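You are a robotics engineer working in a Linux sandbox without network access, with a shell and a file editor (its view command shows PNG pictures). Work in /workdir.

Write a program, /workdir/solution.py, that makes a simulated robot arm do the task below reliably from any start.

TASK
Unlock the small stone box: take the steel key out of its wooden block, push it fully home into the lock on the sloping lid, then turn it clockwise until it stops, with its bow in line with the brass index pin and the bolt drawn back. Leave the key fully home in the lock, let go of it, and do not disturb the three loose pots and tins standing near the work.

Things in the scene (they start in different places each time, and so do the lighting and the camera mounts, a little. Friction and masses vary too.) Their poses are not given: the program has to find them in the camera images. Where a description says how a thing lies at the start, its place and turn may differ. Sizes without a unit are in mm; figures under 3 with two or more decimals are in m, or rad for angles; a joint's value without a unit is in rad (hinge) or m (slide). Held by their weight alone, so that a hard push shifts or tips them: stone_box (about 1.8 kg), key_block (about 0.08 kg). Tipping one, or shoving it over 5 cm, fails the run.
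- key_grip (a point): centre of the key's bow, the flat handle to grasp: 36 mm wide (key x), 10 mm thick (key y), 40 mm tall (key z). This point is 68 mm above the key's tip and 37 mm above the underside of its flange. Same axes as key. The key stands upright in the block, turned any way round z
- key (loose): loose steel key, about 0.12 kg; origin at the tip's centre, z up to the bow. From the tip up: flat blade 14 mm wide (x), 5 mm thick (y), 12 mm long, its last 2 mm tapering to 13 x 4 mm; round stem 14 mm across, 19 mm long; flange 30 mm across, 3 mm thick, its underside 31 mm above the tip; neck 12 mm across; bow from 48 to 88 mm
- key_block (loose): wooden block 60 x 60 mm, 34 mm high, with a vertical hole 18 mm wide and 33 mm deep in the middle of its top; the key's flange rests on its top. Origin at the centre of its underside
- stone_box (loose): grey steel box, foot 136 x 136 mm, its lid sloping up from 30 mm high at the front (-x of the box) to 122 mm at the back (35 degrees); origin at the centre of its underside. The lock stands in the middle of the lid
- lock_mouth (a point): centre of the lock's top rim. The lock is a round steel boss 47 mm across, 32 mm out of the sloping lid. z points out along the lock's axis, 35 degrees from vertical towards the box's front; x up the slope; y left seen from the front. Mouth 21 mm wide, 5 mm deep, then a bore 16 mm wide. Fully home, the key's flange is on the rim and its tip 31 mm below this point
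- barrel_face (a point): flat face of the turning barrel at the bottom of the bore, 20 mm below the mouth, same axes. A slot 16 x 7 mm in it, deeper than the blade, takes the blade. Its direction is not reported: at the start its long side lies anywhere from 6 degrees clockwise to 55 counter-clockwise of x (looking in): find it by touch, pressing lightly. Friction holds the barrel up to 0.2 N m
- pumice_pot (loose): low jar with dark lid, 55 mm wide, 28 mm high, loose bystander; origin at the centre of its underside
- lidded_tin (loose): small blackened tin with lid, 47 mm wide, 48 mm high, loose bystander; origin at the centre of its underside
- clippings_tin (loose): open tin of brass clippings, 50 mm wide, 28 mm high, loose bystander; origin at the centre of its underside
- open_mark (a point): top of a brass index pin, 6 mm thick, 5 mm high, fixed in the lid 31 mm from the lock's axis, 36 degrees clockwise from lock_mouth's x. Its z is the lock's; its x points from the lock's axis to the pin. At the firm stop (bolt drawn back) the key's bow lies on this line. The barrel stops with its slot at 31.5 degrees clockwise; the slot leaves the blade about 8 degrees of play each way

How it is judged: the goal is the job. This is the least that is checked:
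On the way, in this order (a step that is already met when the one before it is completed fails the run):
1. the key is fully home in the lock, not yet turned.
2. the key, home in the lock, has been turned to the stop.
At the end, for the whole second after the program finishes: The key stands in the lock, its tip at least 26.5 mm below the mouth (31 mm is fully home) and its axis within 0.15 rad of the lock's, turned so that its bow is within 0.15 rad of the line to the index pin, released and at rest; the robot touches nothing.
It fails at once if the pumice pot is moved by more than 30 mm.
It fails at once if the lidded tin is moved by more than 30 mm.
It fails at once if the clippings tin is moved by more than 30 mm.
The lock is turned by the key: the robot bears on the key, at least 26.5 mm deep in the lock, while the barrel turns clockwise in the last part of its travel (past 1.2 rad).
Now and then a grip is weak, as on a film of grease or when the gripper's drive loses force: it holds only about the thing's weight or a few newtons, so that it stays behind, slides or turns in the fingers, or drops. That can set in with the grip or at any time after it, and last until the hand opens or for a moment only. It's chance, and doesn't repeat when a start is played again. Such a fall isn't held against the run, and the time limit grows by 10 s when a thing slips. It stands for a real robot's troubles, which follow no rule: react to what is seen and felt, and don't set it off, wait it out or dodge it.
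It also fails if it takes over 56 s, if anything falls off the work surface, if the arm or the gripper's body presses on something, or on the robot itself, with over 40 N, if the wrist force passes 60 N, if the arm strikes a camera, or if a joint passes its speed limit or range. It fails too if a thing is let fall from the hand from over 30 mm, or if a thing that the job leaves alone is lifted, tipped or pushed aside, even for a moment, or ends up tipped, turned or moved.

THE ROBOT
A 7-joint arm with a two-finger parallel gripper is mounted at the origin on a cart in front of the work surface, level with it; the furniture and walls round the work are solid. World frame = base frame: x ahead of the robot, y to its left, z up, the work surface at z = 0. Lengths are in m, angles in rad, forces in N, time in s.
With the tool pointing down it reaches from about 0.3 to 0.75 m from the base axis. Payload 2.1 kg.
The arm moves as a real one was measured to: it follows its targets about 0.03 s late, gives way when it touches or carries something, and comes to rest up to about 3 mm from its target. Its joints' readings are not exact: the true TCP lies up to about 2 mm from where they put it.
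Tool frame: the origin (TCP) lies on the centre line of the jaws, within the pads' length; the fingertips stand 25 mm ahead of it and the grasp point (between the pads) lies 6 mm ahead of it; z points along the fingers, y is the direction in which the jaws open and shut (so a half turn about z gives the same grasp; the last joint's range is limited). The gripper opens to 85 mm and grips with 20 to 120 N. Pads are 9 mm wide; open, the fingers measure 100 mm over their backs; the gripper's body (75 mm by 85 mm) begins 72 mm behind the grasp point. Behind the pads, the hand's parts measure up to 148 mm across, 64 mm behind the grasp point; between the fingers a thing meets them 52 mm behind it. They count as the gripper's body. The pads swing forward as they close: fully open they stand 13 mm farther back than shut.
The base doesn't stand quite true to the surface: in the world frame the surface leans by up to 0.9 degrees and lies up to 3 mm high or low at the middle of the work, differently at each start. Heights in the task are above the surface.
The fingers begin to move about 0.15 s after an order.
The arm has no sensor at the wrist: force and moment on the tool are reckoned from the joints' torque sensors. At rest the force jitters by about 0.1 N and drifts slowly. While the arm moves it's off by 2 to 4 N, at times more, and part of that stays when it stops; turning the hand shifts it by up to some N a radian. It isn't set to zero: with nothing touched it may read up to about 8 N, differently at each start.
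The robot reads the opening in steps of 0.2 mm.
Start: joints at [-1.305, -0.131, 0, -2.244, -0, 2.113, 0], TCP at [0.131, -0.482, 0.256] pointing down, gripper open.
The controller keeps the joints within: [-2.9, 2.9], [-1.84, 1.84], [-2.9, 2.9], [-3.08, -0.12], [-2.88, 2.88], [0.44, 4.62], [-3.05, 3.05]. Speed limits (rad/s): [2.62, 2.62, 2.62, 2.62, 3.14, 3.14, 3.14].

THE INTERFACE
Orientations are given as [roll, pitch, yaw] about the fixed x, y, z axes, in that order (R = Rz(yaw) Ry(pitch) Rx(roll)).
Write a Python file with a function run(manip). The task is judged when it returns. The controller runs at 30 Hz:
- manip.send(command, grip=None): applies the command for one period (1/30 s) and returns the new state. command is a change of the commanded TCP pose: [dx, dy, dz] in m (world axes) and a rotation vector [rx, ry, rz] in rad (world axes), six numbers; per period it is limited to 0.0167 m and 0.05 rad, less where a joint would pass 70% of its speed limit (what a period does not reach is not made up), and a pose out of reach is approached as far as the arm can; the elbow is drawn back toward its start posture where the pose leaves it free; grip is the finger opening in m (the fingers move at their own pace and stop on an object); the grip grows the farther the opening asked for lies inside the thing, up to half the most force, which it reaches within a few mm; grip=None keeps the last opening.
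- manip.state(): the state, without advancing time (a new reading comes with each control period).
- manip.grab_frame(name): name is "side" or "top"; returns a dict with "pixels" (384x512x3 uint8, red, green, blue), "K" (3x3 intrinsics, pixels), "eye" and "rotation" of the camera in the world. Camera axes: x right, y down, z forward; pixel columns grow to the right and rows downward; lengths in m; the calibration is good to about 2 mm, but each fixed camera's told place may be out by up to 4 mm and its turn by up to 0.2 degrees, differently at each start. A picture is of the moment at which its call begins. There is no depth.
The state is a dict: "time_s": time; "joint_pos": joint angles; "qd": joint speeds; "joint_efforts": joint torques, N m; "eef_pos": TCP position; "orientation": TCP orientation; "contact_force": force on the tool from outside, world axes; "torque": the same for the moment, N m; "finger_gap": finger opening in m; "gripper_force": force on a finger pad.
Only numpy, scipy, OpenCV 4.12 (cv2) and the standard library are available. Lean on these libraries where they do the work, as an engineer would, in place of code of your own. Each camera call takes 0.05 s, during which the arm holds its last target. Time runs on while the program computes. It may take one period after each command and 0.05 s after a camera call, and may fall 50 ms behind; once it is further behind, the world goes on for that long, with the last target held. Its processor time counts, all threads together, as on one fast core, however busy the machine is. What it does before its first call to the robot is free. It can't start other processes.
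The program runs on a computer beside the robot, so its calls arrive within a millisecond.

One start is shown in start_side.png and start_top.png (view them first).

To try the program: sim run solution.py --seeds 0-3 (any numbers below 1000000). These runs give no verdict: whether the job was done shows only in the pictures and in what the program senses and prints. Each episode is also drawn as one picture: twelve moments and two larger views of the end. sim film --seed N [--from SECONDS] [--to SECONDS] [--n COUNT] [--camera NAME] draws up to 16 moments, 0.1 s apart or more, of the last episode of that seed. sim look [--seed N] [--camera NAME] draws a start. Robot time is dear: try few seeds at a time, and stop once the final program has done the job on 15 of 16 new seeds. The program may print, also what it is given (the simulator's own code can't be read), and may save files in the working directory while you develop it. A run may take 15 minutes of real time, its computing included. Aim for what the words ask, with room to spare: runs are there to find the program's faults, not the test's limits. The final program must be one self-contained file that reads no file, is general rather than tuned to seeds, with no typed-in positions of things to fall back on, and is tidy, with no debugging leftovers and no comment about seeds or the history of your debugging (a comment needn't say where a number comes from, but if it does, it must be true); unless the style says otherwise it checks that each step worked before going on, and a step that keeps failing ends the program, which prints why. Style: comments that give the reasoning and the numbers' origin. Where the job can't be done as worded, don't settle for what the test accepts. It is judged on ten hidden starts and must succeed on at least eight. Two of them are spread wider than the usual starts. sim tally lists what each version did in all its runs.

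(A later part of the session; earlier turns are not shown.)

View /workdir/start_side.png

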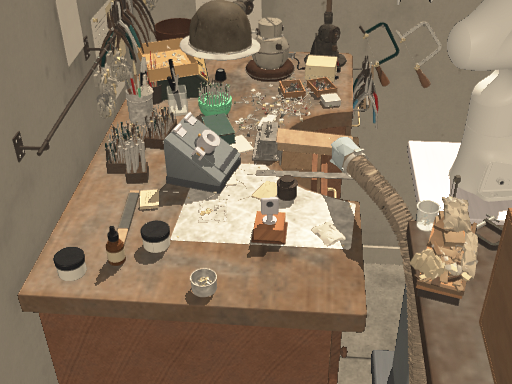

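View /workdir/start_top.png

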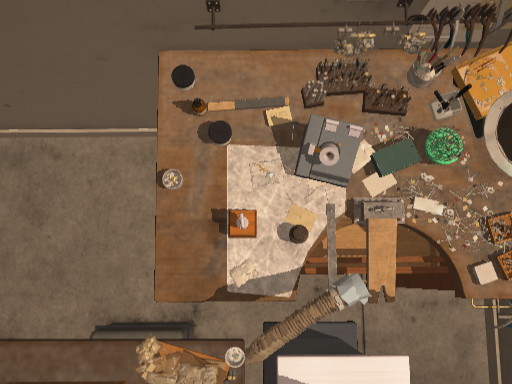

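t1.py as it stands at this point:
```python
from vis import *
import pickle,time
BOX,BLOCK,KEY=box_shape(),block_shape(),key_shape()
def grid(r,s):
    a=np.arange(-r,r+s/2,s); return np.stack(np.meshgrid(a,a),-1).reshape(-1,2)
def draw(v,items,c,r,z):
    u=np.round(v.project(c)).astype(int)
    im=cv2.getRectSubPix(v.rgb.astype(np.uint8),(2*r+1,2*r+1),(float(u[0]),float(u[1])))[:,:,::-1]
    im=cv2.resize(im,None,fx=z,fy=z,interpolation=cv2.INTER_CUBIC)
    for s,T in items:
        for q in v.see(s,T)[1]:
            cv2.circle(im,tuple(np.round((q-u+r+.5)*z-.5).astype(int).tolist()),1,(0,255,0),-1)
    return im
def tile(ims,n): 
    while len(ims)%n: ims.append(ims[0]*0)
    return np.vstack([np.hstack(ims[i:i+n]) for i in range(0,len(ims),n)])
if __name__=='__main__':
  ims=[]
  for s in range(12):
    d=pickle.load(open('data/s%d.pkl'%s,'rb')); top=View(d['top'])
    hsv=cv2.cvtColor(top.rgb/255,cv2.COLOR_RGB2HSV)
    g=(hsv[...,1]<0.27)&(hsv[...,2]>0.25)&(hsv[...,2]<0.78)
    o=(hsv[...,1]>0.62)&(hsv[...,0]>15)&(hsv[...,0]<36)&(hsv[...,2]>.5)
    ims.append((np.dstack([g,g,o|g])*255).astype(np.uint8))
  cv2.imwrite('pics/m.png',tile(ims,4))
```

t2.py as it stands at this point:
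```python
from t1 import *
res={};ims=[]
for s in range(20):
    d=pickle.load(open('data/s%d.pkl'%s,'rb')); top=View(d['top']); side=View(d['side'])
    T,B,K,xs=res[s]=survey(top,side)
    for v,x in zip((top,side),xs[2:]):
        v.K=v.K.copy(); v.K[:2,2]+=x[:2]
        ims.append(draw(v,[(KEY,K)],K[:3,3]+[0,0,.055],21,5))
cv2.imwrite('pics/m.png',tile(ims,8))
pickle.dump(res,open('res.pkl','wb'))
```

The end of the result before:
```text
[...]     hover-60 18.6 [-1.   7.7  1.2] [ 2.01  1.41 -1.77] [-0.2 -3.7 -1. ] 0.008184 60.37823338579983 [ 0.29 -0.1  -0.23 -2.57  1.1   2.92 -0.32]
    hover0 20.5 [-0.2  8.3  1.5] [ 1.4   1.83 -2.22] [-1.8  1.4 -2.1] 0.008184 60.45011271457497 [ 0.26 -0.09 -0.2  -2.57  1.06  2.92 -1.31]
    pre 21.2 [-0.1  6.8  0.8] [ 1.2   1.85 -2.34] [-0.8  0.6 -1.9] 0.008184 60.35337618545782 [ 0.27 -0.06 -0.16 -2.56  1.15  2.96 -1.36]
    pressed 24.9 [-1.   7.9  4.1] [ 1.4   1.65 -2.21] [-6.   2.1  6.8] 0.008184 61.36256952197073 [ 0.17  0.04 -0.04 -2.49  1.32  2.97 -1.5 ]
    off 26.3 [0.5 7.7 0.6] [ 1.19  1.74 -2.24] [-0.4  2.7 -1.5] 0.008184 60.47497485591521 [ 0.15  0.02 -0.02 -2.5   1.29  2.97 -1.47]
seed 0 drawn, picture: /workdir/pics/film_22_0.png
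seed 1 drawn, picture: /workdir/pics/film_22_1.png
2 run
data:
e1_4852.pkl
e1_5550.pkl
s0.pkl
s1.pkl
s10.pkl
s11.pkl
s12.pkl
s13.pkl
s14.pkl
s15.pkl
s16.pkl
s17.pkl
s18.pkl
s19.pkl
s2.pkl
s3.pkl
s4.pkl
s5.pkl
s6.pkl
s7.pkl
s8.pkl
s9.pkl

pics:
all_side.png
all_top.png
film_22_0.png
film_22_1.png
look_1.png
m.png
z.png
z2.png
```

```bash
cd /workdir; cat > t5.py <<'E'
from t1 import *
exec(open('arm.py').read())
def tool(st): return pose(st['eef_pos'],Rotation.from_euler('xyz',st['orientation']).as_rotvec())
if __name__=='__main__':
  ims=[]
  for f in ('4852','5550'):
    log,shots,T,K=pickle.load(open('data/e1_%s.pkl'%f,'rb'))
    for c in (2,3):
        for sh in [shots[i] for i in (1,3,5,6,7,8)]:
            P=tool(sh[1]); ims.append(draw(View(sh[c]),[],apply(P,np.array([0,0,.03])),37,4))
  cv2.imwrite('pics/m.png',tile(ims,6))
  M=T@MOUTH
  for i,(tag,Tg,st) in enumerate(log):
    if tag in('press','spin') and i%4==0 or tag=='close' and i%2==0: print(tag,(apply(inv(M),Tg[:3,3])*1e3).round(1),(apply(inv(M),st['eef_pos'])*1e3).round(1),(st['contact_force']@M[:3,:3]).round(1),(st['torque']@M[:3,:3]).round(2),round(st['finger_gap'],4),round(st['gripper_force']))
E
python3 t5.py; python3 -c "import matplotlib"
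```

View /workdir/pics/m.png

View /workdir/pics/film_22_1.png

```text
close [ 43.9 255.3 -59.1] [ 43.4 254.2 -59. ] [ 1.6 -0.3 -1.8] [0.15 0.01 0.08] 0.0399 0
close [ 43.9 255.3 -59.1] [ 43.4 254.  -59. ] [ 1.7 -0.2 -1.9] [ 0.16 -0.01  0.09] 0.0399 0
close [ 43.9 255.3 -59.1] [ 43.4 254.  -59. ] [ 1.7 -0.2 -1.9] [ 0.16 -0.01  0.09] 0.034 0
close [ 43.9 255.3 -59.1] [ 43.4 254.1 -59. ] [ 1.5 -0.1 -1.7] [ 0.15 -0.    0.07] 0.0241 0
close [ 43.9 255.3 -59.1] [ 43.4 254.2 -59. ] [ 1.5 -0.  -1.9] [0.16 0.01 0.08] 0.0141 0
close [ 43.9 255.3 -59.1] [ 43.9 254.3 -58.8] [ 1.3 -0.1 -2.7] [ 0.19 -0.01  0.08] 0.0082 60
close [ 43.9 255.3 -59.1] [ 43.8 254.2 -58.8] [ 0.8 -0.5 -3. ] [ 0.16 -0.01  0.05] 0.0082 60
close [ 43.9 255.3 -59.1] [ 43.5 254.2 -58.8] [ 1.7 -0.6 -2. ] [0.15 0.01 0.07] 0.0082 61
close [ 43.9 255.3 -59.1] [ 43.5 254.2 -58.8] [ 2.  -0.6 -1.3] [0.11 0.03 0.1 ] 0.0082 61
close [ 43.9 255.3 -59.1] [ 43.5 254.2 -58.8] [ 1.9 -0.4 -1.3] [0.12 0.01 0.08] 0.0082 61
close [ 43.9 255.3 -59.1] [ 43.5 254.2 -58.8] [ 1.9 -0.5 -1.2] [0.14 0.01 0.09] 0.0082 61
close [ 43.9 255.3 -59.1] [ 43.5 254.2 -58.8] [ 2.  -0.5 -1.2] [0.13 0.02 0.08] 0.0082 61
close [ 43.9 255.3 -59.1] [ 43.5 254.1 -58.8] [ 2.  -0.5 -1.3] [0.13 0.01 0.08] 0.0082 61
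close [ 43.9 255.3 -59.1] [ 43.5 254.2 -58.8] [ 1.9 -0.5 -1.3] [0.13 0.02 0.09] 0.0082 61
close [ 43.9 255.3 -59.1] [ 43.5 254.2 -58.8] [ 2.  -0.5 -1.3] [0.12 0.02 0.1 ] 0.0082 61
close [ 43.9 255.3 -59.1] [ 43.5 254.2 -58.8] [ 2.1 -0.5 -1.3] [0.13 0.01 0.1 ] 0.0082 61
press [ 0.  17.  87.4] [ 3.  24.4 86.8] [-1.2  1.7 -1. ] [0.08 1.07 0.09] 0.0082 60
press [ 0.  17.  86.2] [ 2.5 24.7 86.4] [-1.3  2.  -0.5] [0.07 1.05 0.12] 0.0082 60
press [ 0. 17. 85.] [ 2.1 24.8 85. ] [-0.8  1.8 -0.6] [0.06 1.04 0.12] 0.0082 60
press [ 0.  17.  83.8] [ 2.4 24.8 83.6] [-0.8  2.  -0.4] [0.06 1.04 0.13] 0.0082 60
press [ 0.  17.  82.6] [ 2.3 24.8 82.5] [-0.5  2.2 -0.3] [0.07 1.02 0.16] 0.0082 60
press [ 0.  17.  81.4] [ 2.3 24.9 81.3] [-1.3  2.1 -0.4] [0.06 1.02 0.14] 0.0082 60
press [ 0.  17.  80.2] [ 2.3 24.9 80.1] [-1.   2.1 -0.4] [0.08 1.05 0.14] 0.0082 60
press [ 0. 17. 79.] [ 2.3 25.  78.9] [-0.9  1.7 -0.1] [0.04 1.01 0.12] 0.0082 60
press [ 0.  17.  77.8] [ 2.3 25.  77.7] [-0.9  2.1 -0.1] [0.06 1.   0.14] 0.0082 60
press [ 0.  17.  76.6] [ 2.3 25.  76.5] [-0.8  2.1  0.1] [0.04 0.98 0.15] 0.0082 60
press [ 0.  17.  75.4] [ 2.4 25.  75.3] [-0.7  2.6  0.2] [0.07 0.97 0.21] 0.0082 60
press [ 0.  17.  74.2] [ 2.3 25.  74.1] [-0.5  2.2  0.1] [0.05 0.99 0.19] 0.0082 60
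press [ 0. 17. 73.] [ 2.3 25.  72.9] [0.2 2.9 0.1] [0.07 0.97 0.23] 0.0082 60
press [ 0.  17.  71.8] [ 2.4 25.  71.7] [0.2 3.6 0.4] [0.07 0.93 0.28] 0.0082 60
press [ 0.  17.  70.6] [ 2.4 25.  70.5] [0.2 2.9 0. ] [0.08 0.96 0.24] 0.0082 60
press [ 0.  17.  69.4] [ 2.4 25.  69.3] [0.  2.9 0.4] [0.07 0.94 0.24] 0.0082 60
press [ 0.  17.  68.2] [ 2.4 25.  68.1] [0.2 3.  0.4] [0.07 0.95 0.26] 0.0082 60
press [ 0. 17. 67.] [ 2.4 25.  66.9] [0.2 3.2 0. ] [0.1  0.98 0.26] 0.0082 60
press [ 0.  17.  65.8] [ 2.4 25.  65.7] [ 0.1  3.  -0.2] [0.08 0.99 0.24] 0.0082 60
press [ 0.  17.  64.6] [ 2.4 25.  64.5] [ 0.1  2.6 -0.4] [0.08 1.   0.2 ] 0.0082 60
press [ 0.  17.  63.4] [ 2.4 25.  63.3] [-0.1  2.9 -0.6] [0.1  1.02 0.23] 0.0082 60
press [ 0.  17.  62.2] [ 2.4 24.9 62.1] [-0.6  3.2  1.8] [0.18 1.07 0.21] 0.0082 60
press [ 0. 17. 61.] [ 2.6 24.8 62. ] [-0.9  3.4  4. ] [0.23 1.19 0.24] 0.0082 61
press [ 0.  17.  59.8] [ 2.6 24.7 61.7] [-1.3  4.1  6.8] [0.39 1.26 0.23] 0.0082 61
press [ 0.  17.  58.6] [ 3.3 24.7 61. ] [-0.6  4.   7.3] [0.42 1.1  0.22] 0.0082 61
press [ 0. 17. 58.] [ 4.2 24.6 60.1] [0.2 4.2 7.9] [0.43 0.92 0.23] 0.0082 61
press [ 0. 17. 58.] [ 4.3 24.6 60.1] [0.  4.4 8.1] [0.48 0.93 0.23] 0.0082 61
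press [ 0.  17.  58.3] [ 4.3 24.6 60.1] [0.1 4.4 8.1] [0.49 0.92 0.22] 0.0082 61
press [ 0.  17.  59.5] [ 4.3 24.6 60.1] [0.  4.6 7.6] [0.56 0.96 0.24] 0.0082 61
press [ 0.  17.  60.7] [ 4.4 24.4 60.3] [0.1 4.3 4.9] [0.45 0.97 0.26] 0.0082 61
press [ 0.  17.  61.9] [ 4.1 23.9 60.6] [0.1 3.3 1.2] [0.16 0.92 0.25] 0.0082 61
press [ 0.  17.  63.1] [ 3.3 23.8 60.9] [-0.1  3.2 -1.1] [0.11 1.06 0.26] 0.0082 61
press [ 0.  17.  64.3] [ 3.2 23.9 62. ] [ 0.2  3.2 -1.5] [0.12 1.07 0.26] 0.0082 61
press [ 0.  17.  65.5] [ 3.5 23.7 63.5] [ 0.2  3.2 -1.5] [0.14 1.07 0.27] 0.0082 60
press [ 0.  17.  66.7] [ 3.3 23.7 64.6] [ 0.3  2.9 -1.6] [0.12 1.09 0.24] 0.0082 60
press [ 0. 17. 67.] [ 3.3 23.7 65.5] [-0.3  2.5 -1.5] [0.12 1.11 0.18] 0.0082 60
press [ 0. 17. 67.] [ 3.3 23.8 65.5] [-0.3  2.7 -1.8] [0.12 1.13 0.2 ] 0.0082 60
spin [ 0. 17. 67.] [ 3.2 23.6 65.5] [-0.7  2.6 -1.9] [0.12 1.15 0.18] 0.0082 60
spin [ 0. 17. 67.] [ 2.9 23.5 65.5] [-0.3  1.8 -1.5] [0.11 1.1  0.13] 0.0082 60
spin [ 0. 17. 67.] [ 2.9 23.6 65.4] [-0.9  1.2 -0.6] [0.05 1.04 0.06] 0.0082 60
spin [ 0. 17. 67.] [ 2.7 23.7 65.4] [-0.3  1.1 -1.2] [0.14 1.03 0.07] 0.0082 60
spin [ 0. 17. 67.] [ 2.7 24.  65.3] [-1.   1.7 -1.5] [0.24 1.08 0.05] 0.0082 60
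spin [ 0. 17. 67.] [ 2.7 24.2 65.3] [-1.   0.3 -1.4] [ 0.28  1.04 -0.06] 0.0082 60
spin [ 0. 17. 67.] [ 2.7 24.5 65.3] [-1.2  0.9 -1.7] [ 0.38  1.05 -0.06] 0.0082 60
spin [ 0. 17. 67.] [ 2.6 24.8 65.3] [-0.8  1.8 -1.8] [0.48 1.03 0.02] 0.0082 60
spin [ 0. 17. 67.] [ 2.6 25.  65.3] [-1.3  1.1 -1.1] [ 0.48  1.   -0.07] 0.0082 60
spin [ 0. 17. 67.] [ 2.6 25.2 65.3] [-0.7  0.7 -0.3] [ 0.48  0.92 -0.06] 0.0082 60
spin [ 0. 17. 67.] [ 2.6 25.5 65.3] [-0.2  0.9 -0.1] [0.36 1.   0.02] 0.0082 60
spin [ 0. 17. 67.] [ 2.6 25.4 65.3] [-0.3  1.1 -0.4] [0.42 0.98 0.02] 0.0082 60
spin [ 0. 17. 67.] [ 2.6 25.5 65.3] [-0.3  0.6 -0.5] [0.28 1.1  0.01] 0.0082 60
spin [ 0. 17. 67.] [ 2.6 25.3 65.3] [-0.4  0.5 -2. ] [0.26 1.12 0.02] 0.0082 60
spin [ 0. 17. 67.] [ 2.7 25.1 65.4] [ 0.1 -0.5 -1.3] [0.09 1.07 0.01] 0.0082 60
spin [ 0. 17. 67.] [ 2.9 24.9 65.5] [-0.2 -0.6 -0.5] [-0.02  1.02 -0.02] 0.0082 60
spin [ 0. 17. 67.] [ 3.1 24.8 65.5] [-0.7 -0.  -1.4] [ 0.03  1.08 -0.  ] 0.0082 60
spin [ 0. 17. 67.] [ 3.3 24.8 65.5] [-1.4  0.4 -1.7] [ 0.06  1.13 -0.01] 0.0082 60
spin [ 0. 17. 67.] [ 3.5 24.8 65.6] [-0.9  1.5 -2. ] [0.11 1.14 0.1 ] 0.0082 60
spin [ 0. 17. 67.] [ 3.6 24.7 65.6] [-0.1  1.9 -2.1] [0.12 1.14 0.16] 0.0082 60
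spin [ 0. 17. 67.] [ 3.6 24.7 65.6] [ 0.4  2.7 -2.7] [0.15 1.17 0.23] 0.0082 60
spin [ 0. 17. 67.] [ 3.6 24.7 65.6] [-0.3  3.  -1.6] [0.11 1.1  0.23] 0.0082 60
spin [ 0. 17. 67.] [ 3.6 24.7 65.7] [-1.1  2.9 -1.2] [0.11 1.09 0.19] 0.0082 60
spin [ 0. 17. 67.] [ 3.3 24.2 65.8] [-0.7  2.8 -0.9] [0.08 1.08 0.19] 0.0082 60
spin [ 0. 17. 67.] [ 3.4 24.3 65.7] [-0.6  2.9 -1. ] [0.11 1.05 0.21] 0.0082 60
Traceback (most recent call last):
  File "<string>", line 1, in <module>
    import matplotlib
ModuleNotFoundError: No module named 'matplotlib'
```

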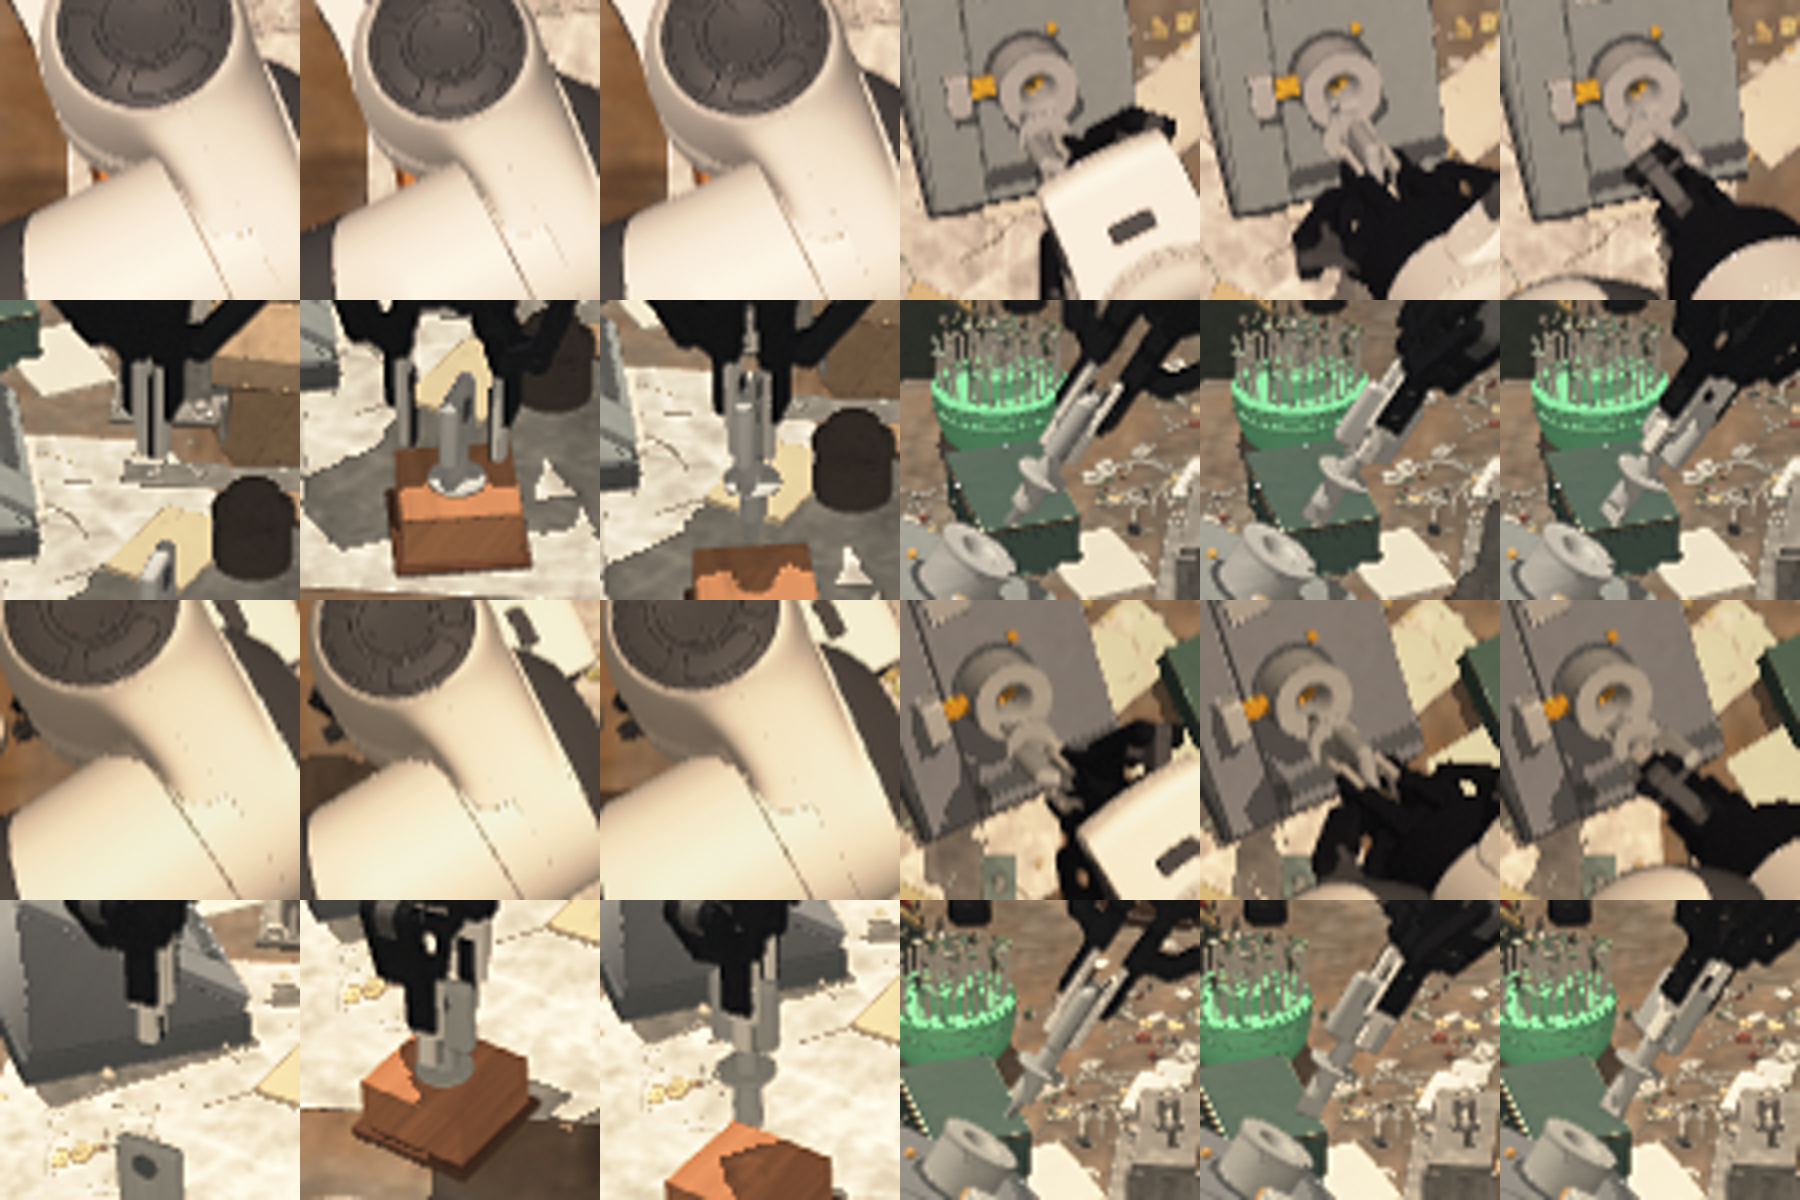

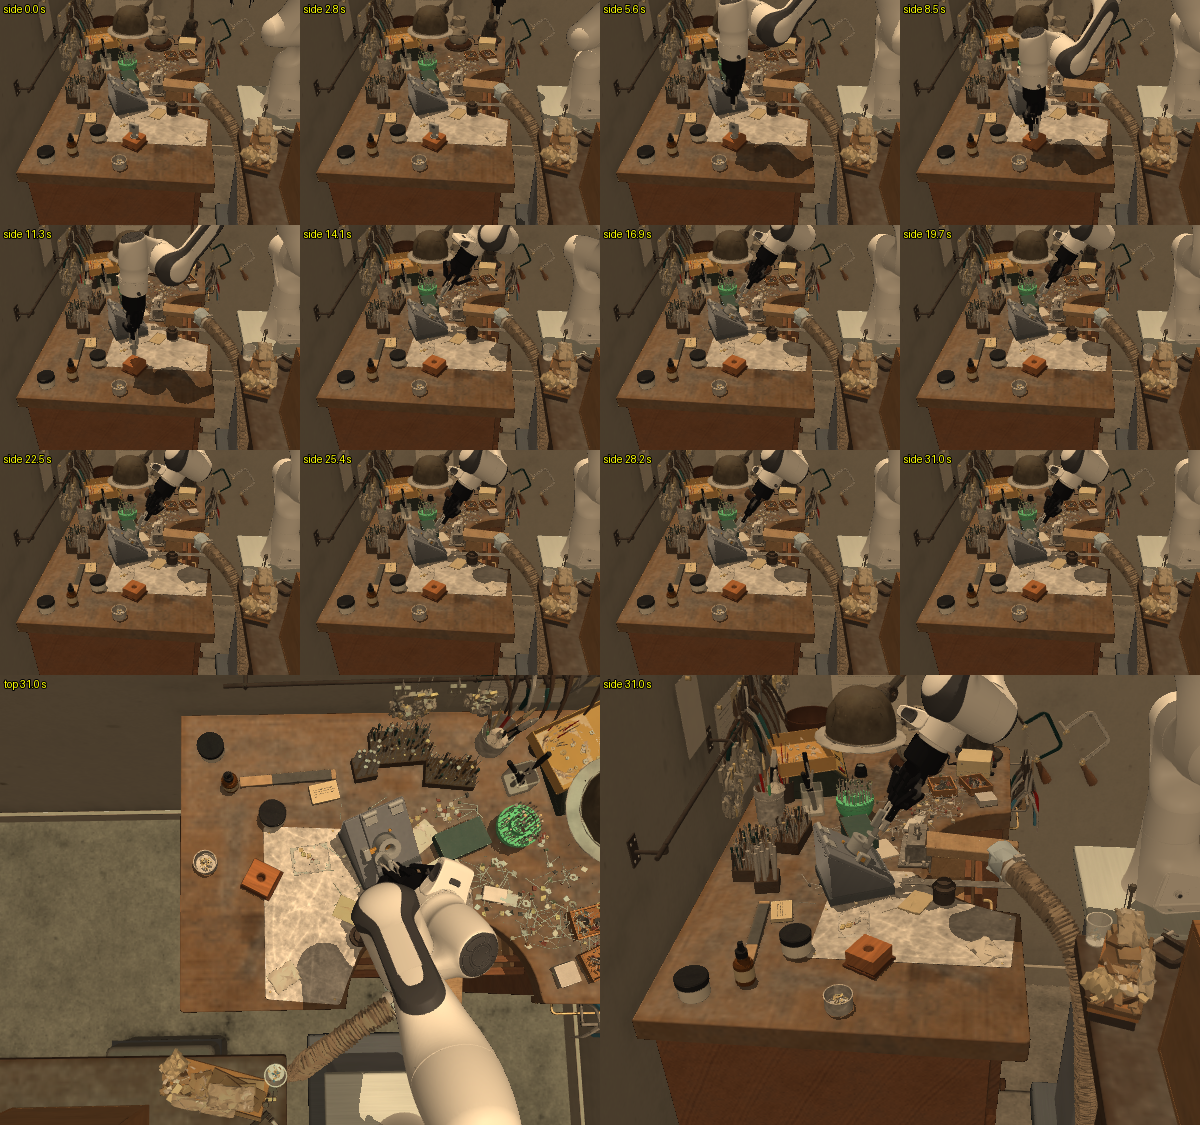

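```bash
cd /workdir; cat > arm.py <<'E'

def rotvec(R): return Rotation.from_matrix(R[:3,:3]).as_rotvec()
FLIP=pose(rotvec=np.pi*EX)
norm=np.linalg.norm
class Arm:
    def __init__(s,m):
        s.m=m; s.state=m.state(); s.log=[]; s.shots=[]; s.tag=''
    @property
    def tool(s): return pose(s.state['eef_pos'],Rotation.from_euler('xyz',s.state['orientation']).as_rotvec())
    def step(s,c=np.zeros(6),grip=None):
        s.state=s.m.send(c,grip); s.log.append((s.tag,c,s.state))
    def wait(s,t,grip=None):
        for _ in range(round(t*30)): s.step(grip=grip)
    def move(s,T,v=.4,w=1.2,tol=.5*MM):
        pace=0
        for i in range(240):
            P=s.tool; e=np.r_[(T-P)[:3,3],rotvec(T@inv(P))]
            if norm(e[:3])<tol and norm(e[3:])<tol/.1: return
            left=max(norm(e[:3])/v,norm(e[3:])/w)
            pace=min(1,pace+.1,np.sqrt(2*left/.45),left*6)
            s.step(e/left*pace/30)
        print('noconv',e)
    def shot(s,tag):
        s.wait(.3); s.shots.append((tag,s.state,s.m.grab_frame('top'),s.m.grab_frame('side')))
        print(tag,round(s.state['time_s'],1),s.state['contact_force'].round(1),s.state['finger_gap'],s.state['joint_pos'].round(2))
E
cat > e2.py <<'E'
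import pickle
def run(m):
    a=Arm(m); a.shot('start'); T,B,K,xs=survey(View(a.shots[0][2]),View(a.shots[0][3]))
    M=T@MOUTH
    try:
        a.step(grip=.04)
        a.move(pose([.42,-.18,.32],-.3*EZ)@FLIP,tol=.06)
        a.move(M@pose([0,0,.13])@FLIP,tol=.02)
        G=M@pose([0,0,.065])@FLIP
        a.move(G,.15); a.shot('cal'); print((a.tool-G)[:3,3]*1e3)
        if HI:
            a.move(M@pose([0,0,.2])@FLIP,tol=.02)
            for sp in (0,90,45):
                a.move(pose([.50,.2,.85],-np.pi/2*EY)@pose(rotvec=sp*DEG*EZ)@FLIP,.3); a.shot('hi')
    finally:
        pickle.dump((a.log,a.shots,T,K),open('data/e2_%d.pkl'%(K[0,3]*1e4),'wb'))
E
(cat vis.py arm.py e2.py; echo HI=1) > x.py; sim run x.py --seeds 2; (cat vis.py arm.py e2.py; echo HI=0) > x.py; sim run x.py --seeds 8-11; ls data/e2*
```

```text
seed 2: ran (13.94 s, 1.01 s of it while the program computed)
  peaks (forces smoothed over 0.04 s; joint_speed as a share of its limit): {'wrist_N': 5.47, 'joint_speed': 0.79}
  printed:
    start 0.3 [-0.2 -0.9 -5.5] 0.085312 [-1.3  -0.13  0.   -2.25 -0.    2.11 -0.  ]
    0.63 0.67 [0.62 0.15] -8 [0.491 0.267] [0.  0.1 0.1] [-0.9  3.3  0.4] [ 0.1 -0.5  1.3] [-1.8  3.2  0.6] [63 72] 66 [0.65 0.59]
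    cal 5.1 [ 1.   1.1 -3.5] 0.039928000000000005 [-1.54 -0.33  1.86 -2.54 -0.21  3.17  0.77]
    [0.11872429 0.43241329 0.23670385]
    hi 8.8 [-1.8  0.1 -5.8] 0.039928000000000005 [-0.33 -0.7   0.49 -2.   -0.25  2.91  0.55]
    hi 11.0 [-1.9 -0.6 -8.4] 0.039928000000000005 [-0.07 -0.62  0.33 -1.96 -0.68  2.83 -0.72]
    hi 12.5 [-1.2  0.6 -6.3] 0.039928000000000005 [-0.26 -0.68  0.45 -1.99 -0.37  2.89 -0.15]
seed 2 drawn, picture: /workdir/pics/film_23_2.png
1 run
seed 8: ran (6.9 s, 1.07 s of it while the program computed)
  peaks (forces smoothed over 0.04 s; joint_speed as a share of its limit): {'wrist_N': 5.45, 'joint_speed': 0.57}
  printed:
    start 0.3 [-0.3 -0.8  3.7] 0.085312 [-1.3  -0.13  0.   -2.25 -0.    2.11  0.  ]
    0.66 0.61 [0.611 0.089] 16 [0.443 0.345] [0.  0.4 0.6] [ 0.8 -2.7 -0.1] [ 0.   0.1 -0.9] [ 0.5 -2.9 -1. ] [168 171] 168 [0.67 0.55]
    cal 5.5 [6.1 1.9 5.8] 0.039928000000000005 [ 0.26  0.07  0.03 -2.46  1.49  3.15 -1.48]
    [ 0.25573586 -0.23484537 -0.27321499]
seed 9: ran (6.29 s, 1.02 s of it while the program computed)
  peaks (forces smoothed over 0.04 s; joint_speed as a share of its limit): {'wrist_N': 5.5, 'joint_speed': 0.59}
  printed:
    start 0.3 [-1.8 -1.1 -1.7] 0.085312 [-1.31 -0.13  0.   -2.25 -0.    2.11 -0.  ]
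    0.61 0.59 [0.632 0.042] 16 [0.586 0.387] [0.2 0.  0.1] [0.5 3.7 0.2] [ 0.1 -0.2 -2.6] [ 0.9  4.8 -2.4] [135 132] 135 [0.7  0.55]
    cal 4.9 [-5.3  2.1 -1.1] 0.039928000000000005 [ 0.07  0.1   0.1  -2.43  1.38  3.08 -1.48]
    [ 0.40382001 -0.23063477 -0.31216734]
seed 10: ran (6.62 s, 1.12 s of it while the program computed)
  peaks (forces smoothed over 0.04 s; joint_speed as a share of its limit): {'wrist_N': 5.46, 'joint_speed': 0.71}
  printed:
    start 0.3 [2. 7. 4.] 0.085312 [-1.3  -0.13 -0.   -2.25 -0.    2.11  0.  ]
    0.59 0.60 [0.605 0.114] -11 [0.402 0.347] [-0.1  0.   0. ] [-0.3  1.8  0.5] [ 0.2  0.  -0.3] [0.3 0.2 0. ] [18 15] 18 [0.62 0.51]
    cal 5.2 [2.  4.3 2.7] 0.039928000000000005 [-1.43 -0.33  1.71 -2.61 -0.2   3.19  0.78]
    [ 0.00933347  0.55743782 -0.15298719]
seed 11: ran (6.42 s, 1.02 s of it while the program computed)
  peaks (forces smoothed over 0.04 s; joint_speed as a share of its limit): {'wrist_N': 5.54, 'joint_speed': 0.66}
  printed:
    start 0.3 [-3.2  2.4 -2.9] 0.085312 [-1.3  -0.13  0.   -2.25 -0.    2.11 -0.  ]
    0.57 0.62 [0.58 0.14] -16 [0.418 0.269] [ 0.1  0.9 -0.3] [-5.  -0.2  0.4] [-0.2 -0.1 -2.3] [-6.4  0.9 -3.1] [138 138] 138 [0.69 0.61]
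    cal 5.0 [-2.7  3.7 -2.2] 0.039928000000000005 [-1.21 -0.41  1.61 -2.62 -0.17  3.1   0.94]
    [0.10777671 0.10062438 0.14106645]
seed 8 drawn, picture: /workdir/pics/film_27_8.png
seed 9 drawn, picture: /workdir/pics/film_27_9.png
seed 10 drawn, picture: /workdir/pics/film_27_10.png
seed 11 drawn, picture: /workdir/pics/film_27_11.png
4 run
data/e2_4022.pkl
data/e2_4179.pkl
data/e2_4428.pkl
data/e2_4906.pkl
data/e2_5855.pkl
```

```bash
cd /workdir; cat > kin.py <<'E'
from t5 import *
DH=[(0,.333,0),(0,0,-1),(0,.316,1),(.0825,0,1),(-.0825,.384,-1),(0,0,1),(.088,0,1)]
Q0=np.array([-1.305,-.131,0,-2.244,0,2.113,0])
def fk(q,TL=None):
    T=np.eye(4);zs=[];ps=[]
    for (a,d,al),t in zip(DH,q):
        T=T@pose([a,0,0],al*np.pi/2*EX)@pose([0,0,d],t*EZ); zs.append(T[:3,2]);ps.append(T[:3,3])
    T=T@(TOOL if TL is None else TL)
    return T,np.vstack([np.cross(zs,T[:3,3]-np.array(ps)).T,np.array(zs).T])
st=pickle.load(open('data/s0.pkl','rb'))['state']
TOOL=inv(fk(st['joint_pos'],np.eye(4))[0])@tool(st)
if __name__=='__main__':
  print(TOOL.round(4))
  for f in ('e1_4852','e2_4428','e2_4022'):
    log=pickle.load(open('data/%s.pkl'%f,'rb'))[0]; print(f)
    for i in range(5,min(len(log)-3,420),14):
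        q=log[i][2]['joint_pos'];J=fk(q)[1];U,S,V=np.linalg.svd(J);n=V[6]*np.sign(V[6,0])
        print(i,q.round(2),S[5].round(3),(n@(log[i+2][2]['joint_pos']-log[i-2][2]['joint_pos'])*7.5).round(3),(n@(Q0-q)).round(3),n.round(2))
E
python3 kin.py; cat > t6.py <<'E'
from t5 import *
log,shots,T,K=pickle.load(open('data/e2_4906.pkl','rb'))
def rectify(v,P,xr,yr,z):
    X,Y=np.meshgrid(np.arange(*xr,1/z),np.arange(*yr,1/z))
    uv=v.project(apply(P,np.dstack([X,Y,0*X])*MM))
    im=np.ascontiguousarray((255*np.clip(cv2.remap(v.rgb,uv.astype(np.float32),None,cv2.INTER_CUBIC)/255,0,1)**.7).astype(np.uint8)[:,:,::-1])
    for a in range(xr[0],xr[1],10):
        cv2.putText(im,str(a),((a-xr[0])*z,10),0,.4,(0,0,255))
        for b in range(yr[0],yr[1],10):
            cv2.circle(im,((a-xr[0])*z,(b-yr[0])*z),2,(0,0,255),-1); cv2.putText(im,str(b),(0,(b-yr[0])*z),0,.4,(0,0,255))
    return im
YZ=np.eye(4);YZ[:3,:3]=np.c_[EY,EZ,EX]; XZ=pose([0,0,0],np.pi/2*EX)
P=tool(shots[3][1]); sg=np.sign(P[2,1])
print(apply(inv(tool(shots[2][1])),shots[2][2]['eye']),apply(inv(P),shots[2][2]['eye']))
A=tile([rectify(View(shots[2][2]),tool(shots[2][1])@YZ,(-70,80),(-90,50),6),rectify(View(shots[3][2]),P@pose([0,sg*.028,0])@XZ,(-70,80),(-90,50),6)],2)
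ims=[]
for c in (2,3):
  for f in ('4022','4179','4428','4906','5855'):
    sh=pickle.load(open('data/e2_%s.pkl'%f,'rb'))[1][1]; ims.append(draw(View(sh[c]),[],sh[1]['eef_pos'],36,5)[:360,:360])
cv2.imwrite('pics/m.png',np.vstack([A,tile(ims,5)]))
E
python3 t6.py
```

View /workdir/pics/m.png

```text
[[ 1.      0.     -0.      0.    ]
 [ 0.      1.     -0.     -0.    ]
 [ 0.      0.      1.      0.2734]
 [ 0.      0.      0.      1.    ]]
e1_4852
5 [-1.3  -0.13  0.   -2.25 -0.    2.11  0.  ] 0.209 -0.0 -0.0 [ 0.71  0.   -0.69  0.   -0.11 -0.    0.08]
19 [-1.28 -0.18  0.02 -2.29  0.    2.11 -0.03] 0.212 0.014 -0.0 [ 0.71  0.   -0.68 -0.   -0.14  0.    0.11]
33 [-1.13 -0.37  0.12 -2.42  0.04  2.05 -0.11] 0.218 0.062 -0.003 [ 0.69  0.03 -0.64 -0.   -0.26  0.01  0.22]
47 [-0.9  -0.48  0.23 -2.45  0.11  1.98 -0.16] 0.216 0.152 -0.032 [ 0.68  0.07 -0.6  -0.01 -0.31  0.03  0.27]
61 [-0.72 -0.44  0.29 -2.37  0.13  1.94 -0.17] 0.21 0.169 -0.12 [ 0.69  0.09 -0.6  -0.01 -0.29  0.04  0.25]
75 [-0.64 -0.42  0.26 -2.35  0.12  1.94 -0.18] 0.211 0.171 -0.203 [ 0.7   0.07 -0.61 -0.01 -0.28  0.03  0.24]
89 [-0.47 -0.42  0.27 -2.41  0.11  2.   -0.31] 0.212 0.178 -0.277 [ 0.69  0.07 -0.62 -0.01 -0.29  0.03  0.24]
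103 [-0.25 -0.32  0.31 -2.43  0.12  2.12 -0.53] 0.208 0.167 -0.369 [ 0.68  0.07 -0.65 -0.01 -0.25  0.02  0.2 ]
117 [-0.07 -0.13  0.36 -2.36  0.06  2.23 -0.73] 0.197 0.188 -0.547 [ 0.7   0.03 -0.69 -0.   -0.12  0.01  0.09]
131 [ 0.05  0.04  0.37 -2.24 -0.02  2.28 -0.87] 0.19 0.17 -0.718 [ 0.7  -0.01 -0.71 -0.    0.04  0.   -0.03]
145 [ 0.12  0.07  0.32 -2.22 -0.03  2.29 -0.9 ] 0.194 0.164 -0.815 [ 0.7  -0.02 -0.71 -0.    0.07  0.   -0.05]
159 [ 0.17  0.07  0.27 -2.22 -0.03  2.29 -0.9 ] 0.197 0.139 -0.885 [ 0.7  -0.01 -0.71 -0.    0.07  0.   -0.05]
173 [ 0.21  0.07  0.23 -2.22 -0.03  2.29 -0.9 ] 0.2 0.117 -0.945 [ 0.7  -0.01 -0.71 -0.    0.07  0.   -0.05]
187 [ 0.25  0.08  0.19 -2.22 -0.02  2.29 -0.9 ] 0.202 0.107 -0.997 [ 0.7  -0.01 -0.71 -0.    0.07  0.   -0.05]
201 [ 0.28  0.18  0.16 -2.26 -0.04  2.44 -0.9 ] 0.207 0.084 -1.094 [ 0.69 -0.02 -0.69 -0.    0.2   0.   -0.14]
215 [ 0.31  0.26  0.13 -2.27 -0.05  2.52 -0.89] 0.209 0.06 -1.157 [ 0.67 -0.02 -0.66 -0.    0.29  0.01 -0.2 ]
229 [ 0.33  0.26  0.11 -2.27 -0.05  2.52 -0.89] 0.21 0.058 -1.184 [ 0.67 -0.02 -0.66 -0.    0.29  0.01 -0.2 ]
243 [ 0.35  0.26  0.09 -2.27 -0.04  2.52 -0.89] 0.211 0.049 -1.209 [ 0.67 -0.02 -0.66 -0.    0.29  0.01 -0.2 ]
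257 [ 0.36  0.26  0.08 -2.27 -0.04  2.52 -0.89] 0.211 0.039 -1.231 [ 0.67 -0.01 -0.66 -0.    0.29  0.01 -0.2 ]
271 [ 0.37  0.19  0.07 -2.26 -0.02  2.46 -0.9 ] 0.21 0.035 -1.227 [ 0.69 -0.01 -0.68 -0.    0.2   0.   -0.14]
285 [ 0.38  0.14  0.06 -2.25 -0.01  2.39 -0.91] 0.209 0.029 -1.218 [ 0.69 -0.01 -0.7  -0.    0.14  0.   -0.1 ]
299 [ 0.39  0.12  0.05 -2.24 -0.01  2.36 -0.91] 0.208 0.026 -1.222 [ 0.7  -0.   -0.7  -0.    0.12  0.   -0.09]
313 [ 0.4   0.    0.04 -2.16 -0.    2.16 -0.92] 0.202 0.038 -1.173 [ 0.71 -0.   -0.71 -0.    0.    0.   -0.  ]
327 [ 0.31 -0.12 -0.07 -2.48 -0.02  2.69 -1.07] 0.208 -0.019 -1.028 [ 0.69 -0.01 -0.7   0.   -0.17 -0.    0.12]
341 [ 0.48 -0.04 -0.3  -2.58  0.74  3.11 -1.83] 0.039 -0.04 -1.141 [ 0.68 -0.01 -0.7  -0.02 -0.15  0.02  0.12]
355 [ 0.46 -0.04 -0.28 -2.58  0.74  3.11 -1.81] 0.04 -0.079 -1.137 [ 0.69 -0.01 -0.7  -0.02 -0.14  0.02  0.11]
369 [ 0.43 -0.04 -0.24 -2.57  0.83  3.1  -1.51] 0.044 -0.068 -1.16 [ 0.69 -0.01 -0.7  -0.02 -0.12  0.02  0.09]
383 [ 0.4  -0.04 -0.2  -2.56  0.94  3.09 -1.14] 0.046 -0.06 -1.19 [ 0.7  -0.01 -0.71 -0.01 -0.09  0.02  0.07]
397 [ 0.38 -0.04 -0.18 -2.55  0.98  3.09 -1.02] 0.047 -0.051 -1.184 [ 0.7  -0.01 -0.71 -0.01 -0.08  0.02  0.06]
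411 [ 0.36 -0.04 -0.16 -2.55  1.    3.09 -0.97] 0.047 -0.042 -1.17 [ 0.7  -0.01 -0.71 -0.01 -0.08  0.02  0.06]
e2_4428
5 [-1.3  -0.13 -0.   -2.25 -0.    2.11  0.  ] 0.209 0.0 -0.0 [ 0.71  0.   -0.69  0.   -0.11 -0.    0.08]
19 [-1.25 -0.22  0.05 -2.31  0.01  2.09 -0.05] 0.213 0.028 0.001 [ 0.71  0.01 -0.68 -0.   -0.17  0.    0.13]
33 [-1.   -0.39  0.2  -2.4   0.08  2.01 -0.15] 0.215 0.119 -0.013 [ 0.69  0.05 -0.63 -0.   -0.27  0.02  0.23]
47 [-0.79 -0.37  0.29 -2.32  0.13  1.98 -0.19] 0.207 0.09 -0.083 [ 0.7   0.07 -0.63 -0.01 -0.26  0.03  0.21]
61 [-0.45 -0.46  0.3  -2.66  0.4   2.52 -0.41] 0.203 0.18 -0.045 [ 0.59  0.07 -0.59 -0.03 -0.44  0.1   0.32]
75 [ 0.06 -0.2   0.15 -2.69  0.84  3.06 -0.86] 0.066 0.167 -0.231 [ 0.59  0.   -0.63 -0.06 -0.39  0.09  0.3 ]
89 [ 0.26  0.01  0.02 -2.53  1.31  3.14 -1.3 ] 0.04 0.132 -1.119 [ 0.71  0.   -0.71  0.    0.02 -0.01 -0.01]
103 [ 0.26  0.07  0.03 -2.46  1.49  3.15 -1.48] 0.04 0.004 -1.129 [ 0.7  -0.   -0.71  0.01  0.04 -0.04 -0.02]
117 [ 0.26  0.07  0.03 -2.46  1.49  3.15 -1.48] 0.041 0.0 -1.13 [ 0.7  -0.   -0.71  0.01  0.05 -0.05 -0.02]
e2_4022
5 [-1.3  -0.13  0.   -2.25 -0.    2.11  0.  ] 0.209 0.0 -0.0 [ 0.71  0.   -0.69  0.   -0.11 -0.    0.08]
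19 [-1.25 -0.22  0.05 -2.31  0.01  2.09 -0.05] 0.213 0.028 0.001 [ 0.71  0.01 -0.68 -0.   -0.17  0.    0.13]
33 [-1.   -0.39  0.2  -2.4   0.08  2.01 -0.15] 0.215 0.119 -0.013 [ 0.69  0.05 -0.63 -0.   -0.27  0.02  0.23]
47 [-0.8  -0.37  0.29 -2.32  0.12  1.97 -0.16] 0.207 0.099 -0.084 [ 0.7   0.08 -0.63 -0.01 -0.26  0.03  0.22]
61 [-0.53 -0.53  0.44 -2.65  0.28  2.44  0.01] 0.19 0.252 -0.05 [ 0.56  0.13 -0.56 -0.02 -0.48  0.08  0.35]
75 [-0.62 -0.38  0.96 -2.72  0.08  2.99  0.51] 0.084 0.353 -0.007 [ 0.24  0.12 -0.37 -0.01 -0.72  0.01  0.53]
89 [-1.04 -0.32  1.34 -2.66 -0.13  3.11  0.7 ] 0.059 0.189 -0.212 [ 0.06  0.1  -0.21  0.02 -0.77 -0.02  0.59]
103 [-1.42 -0.33  1.71 -2.61 -0.19  3.19  0.77] 0.065 -0.037 0.41 [ 0.05 -0.06  0.1  -0.03  0.78  0.02 -0.62]
[ 0.55919761  0.0019004  -0.18626302] [ 1.67452639e-04  5.58455587e-01 -1.88462459e-01]
```

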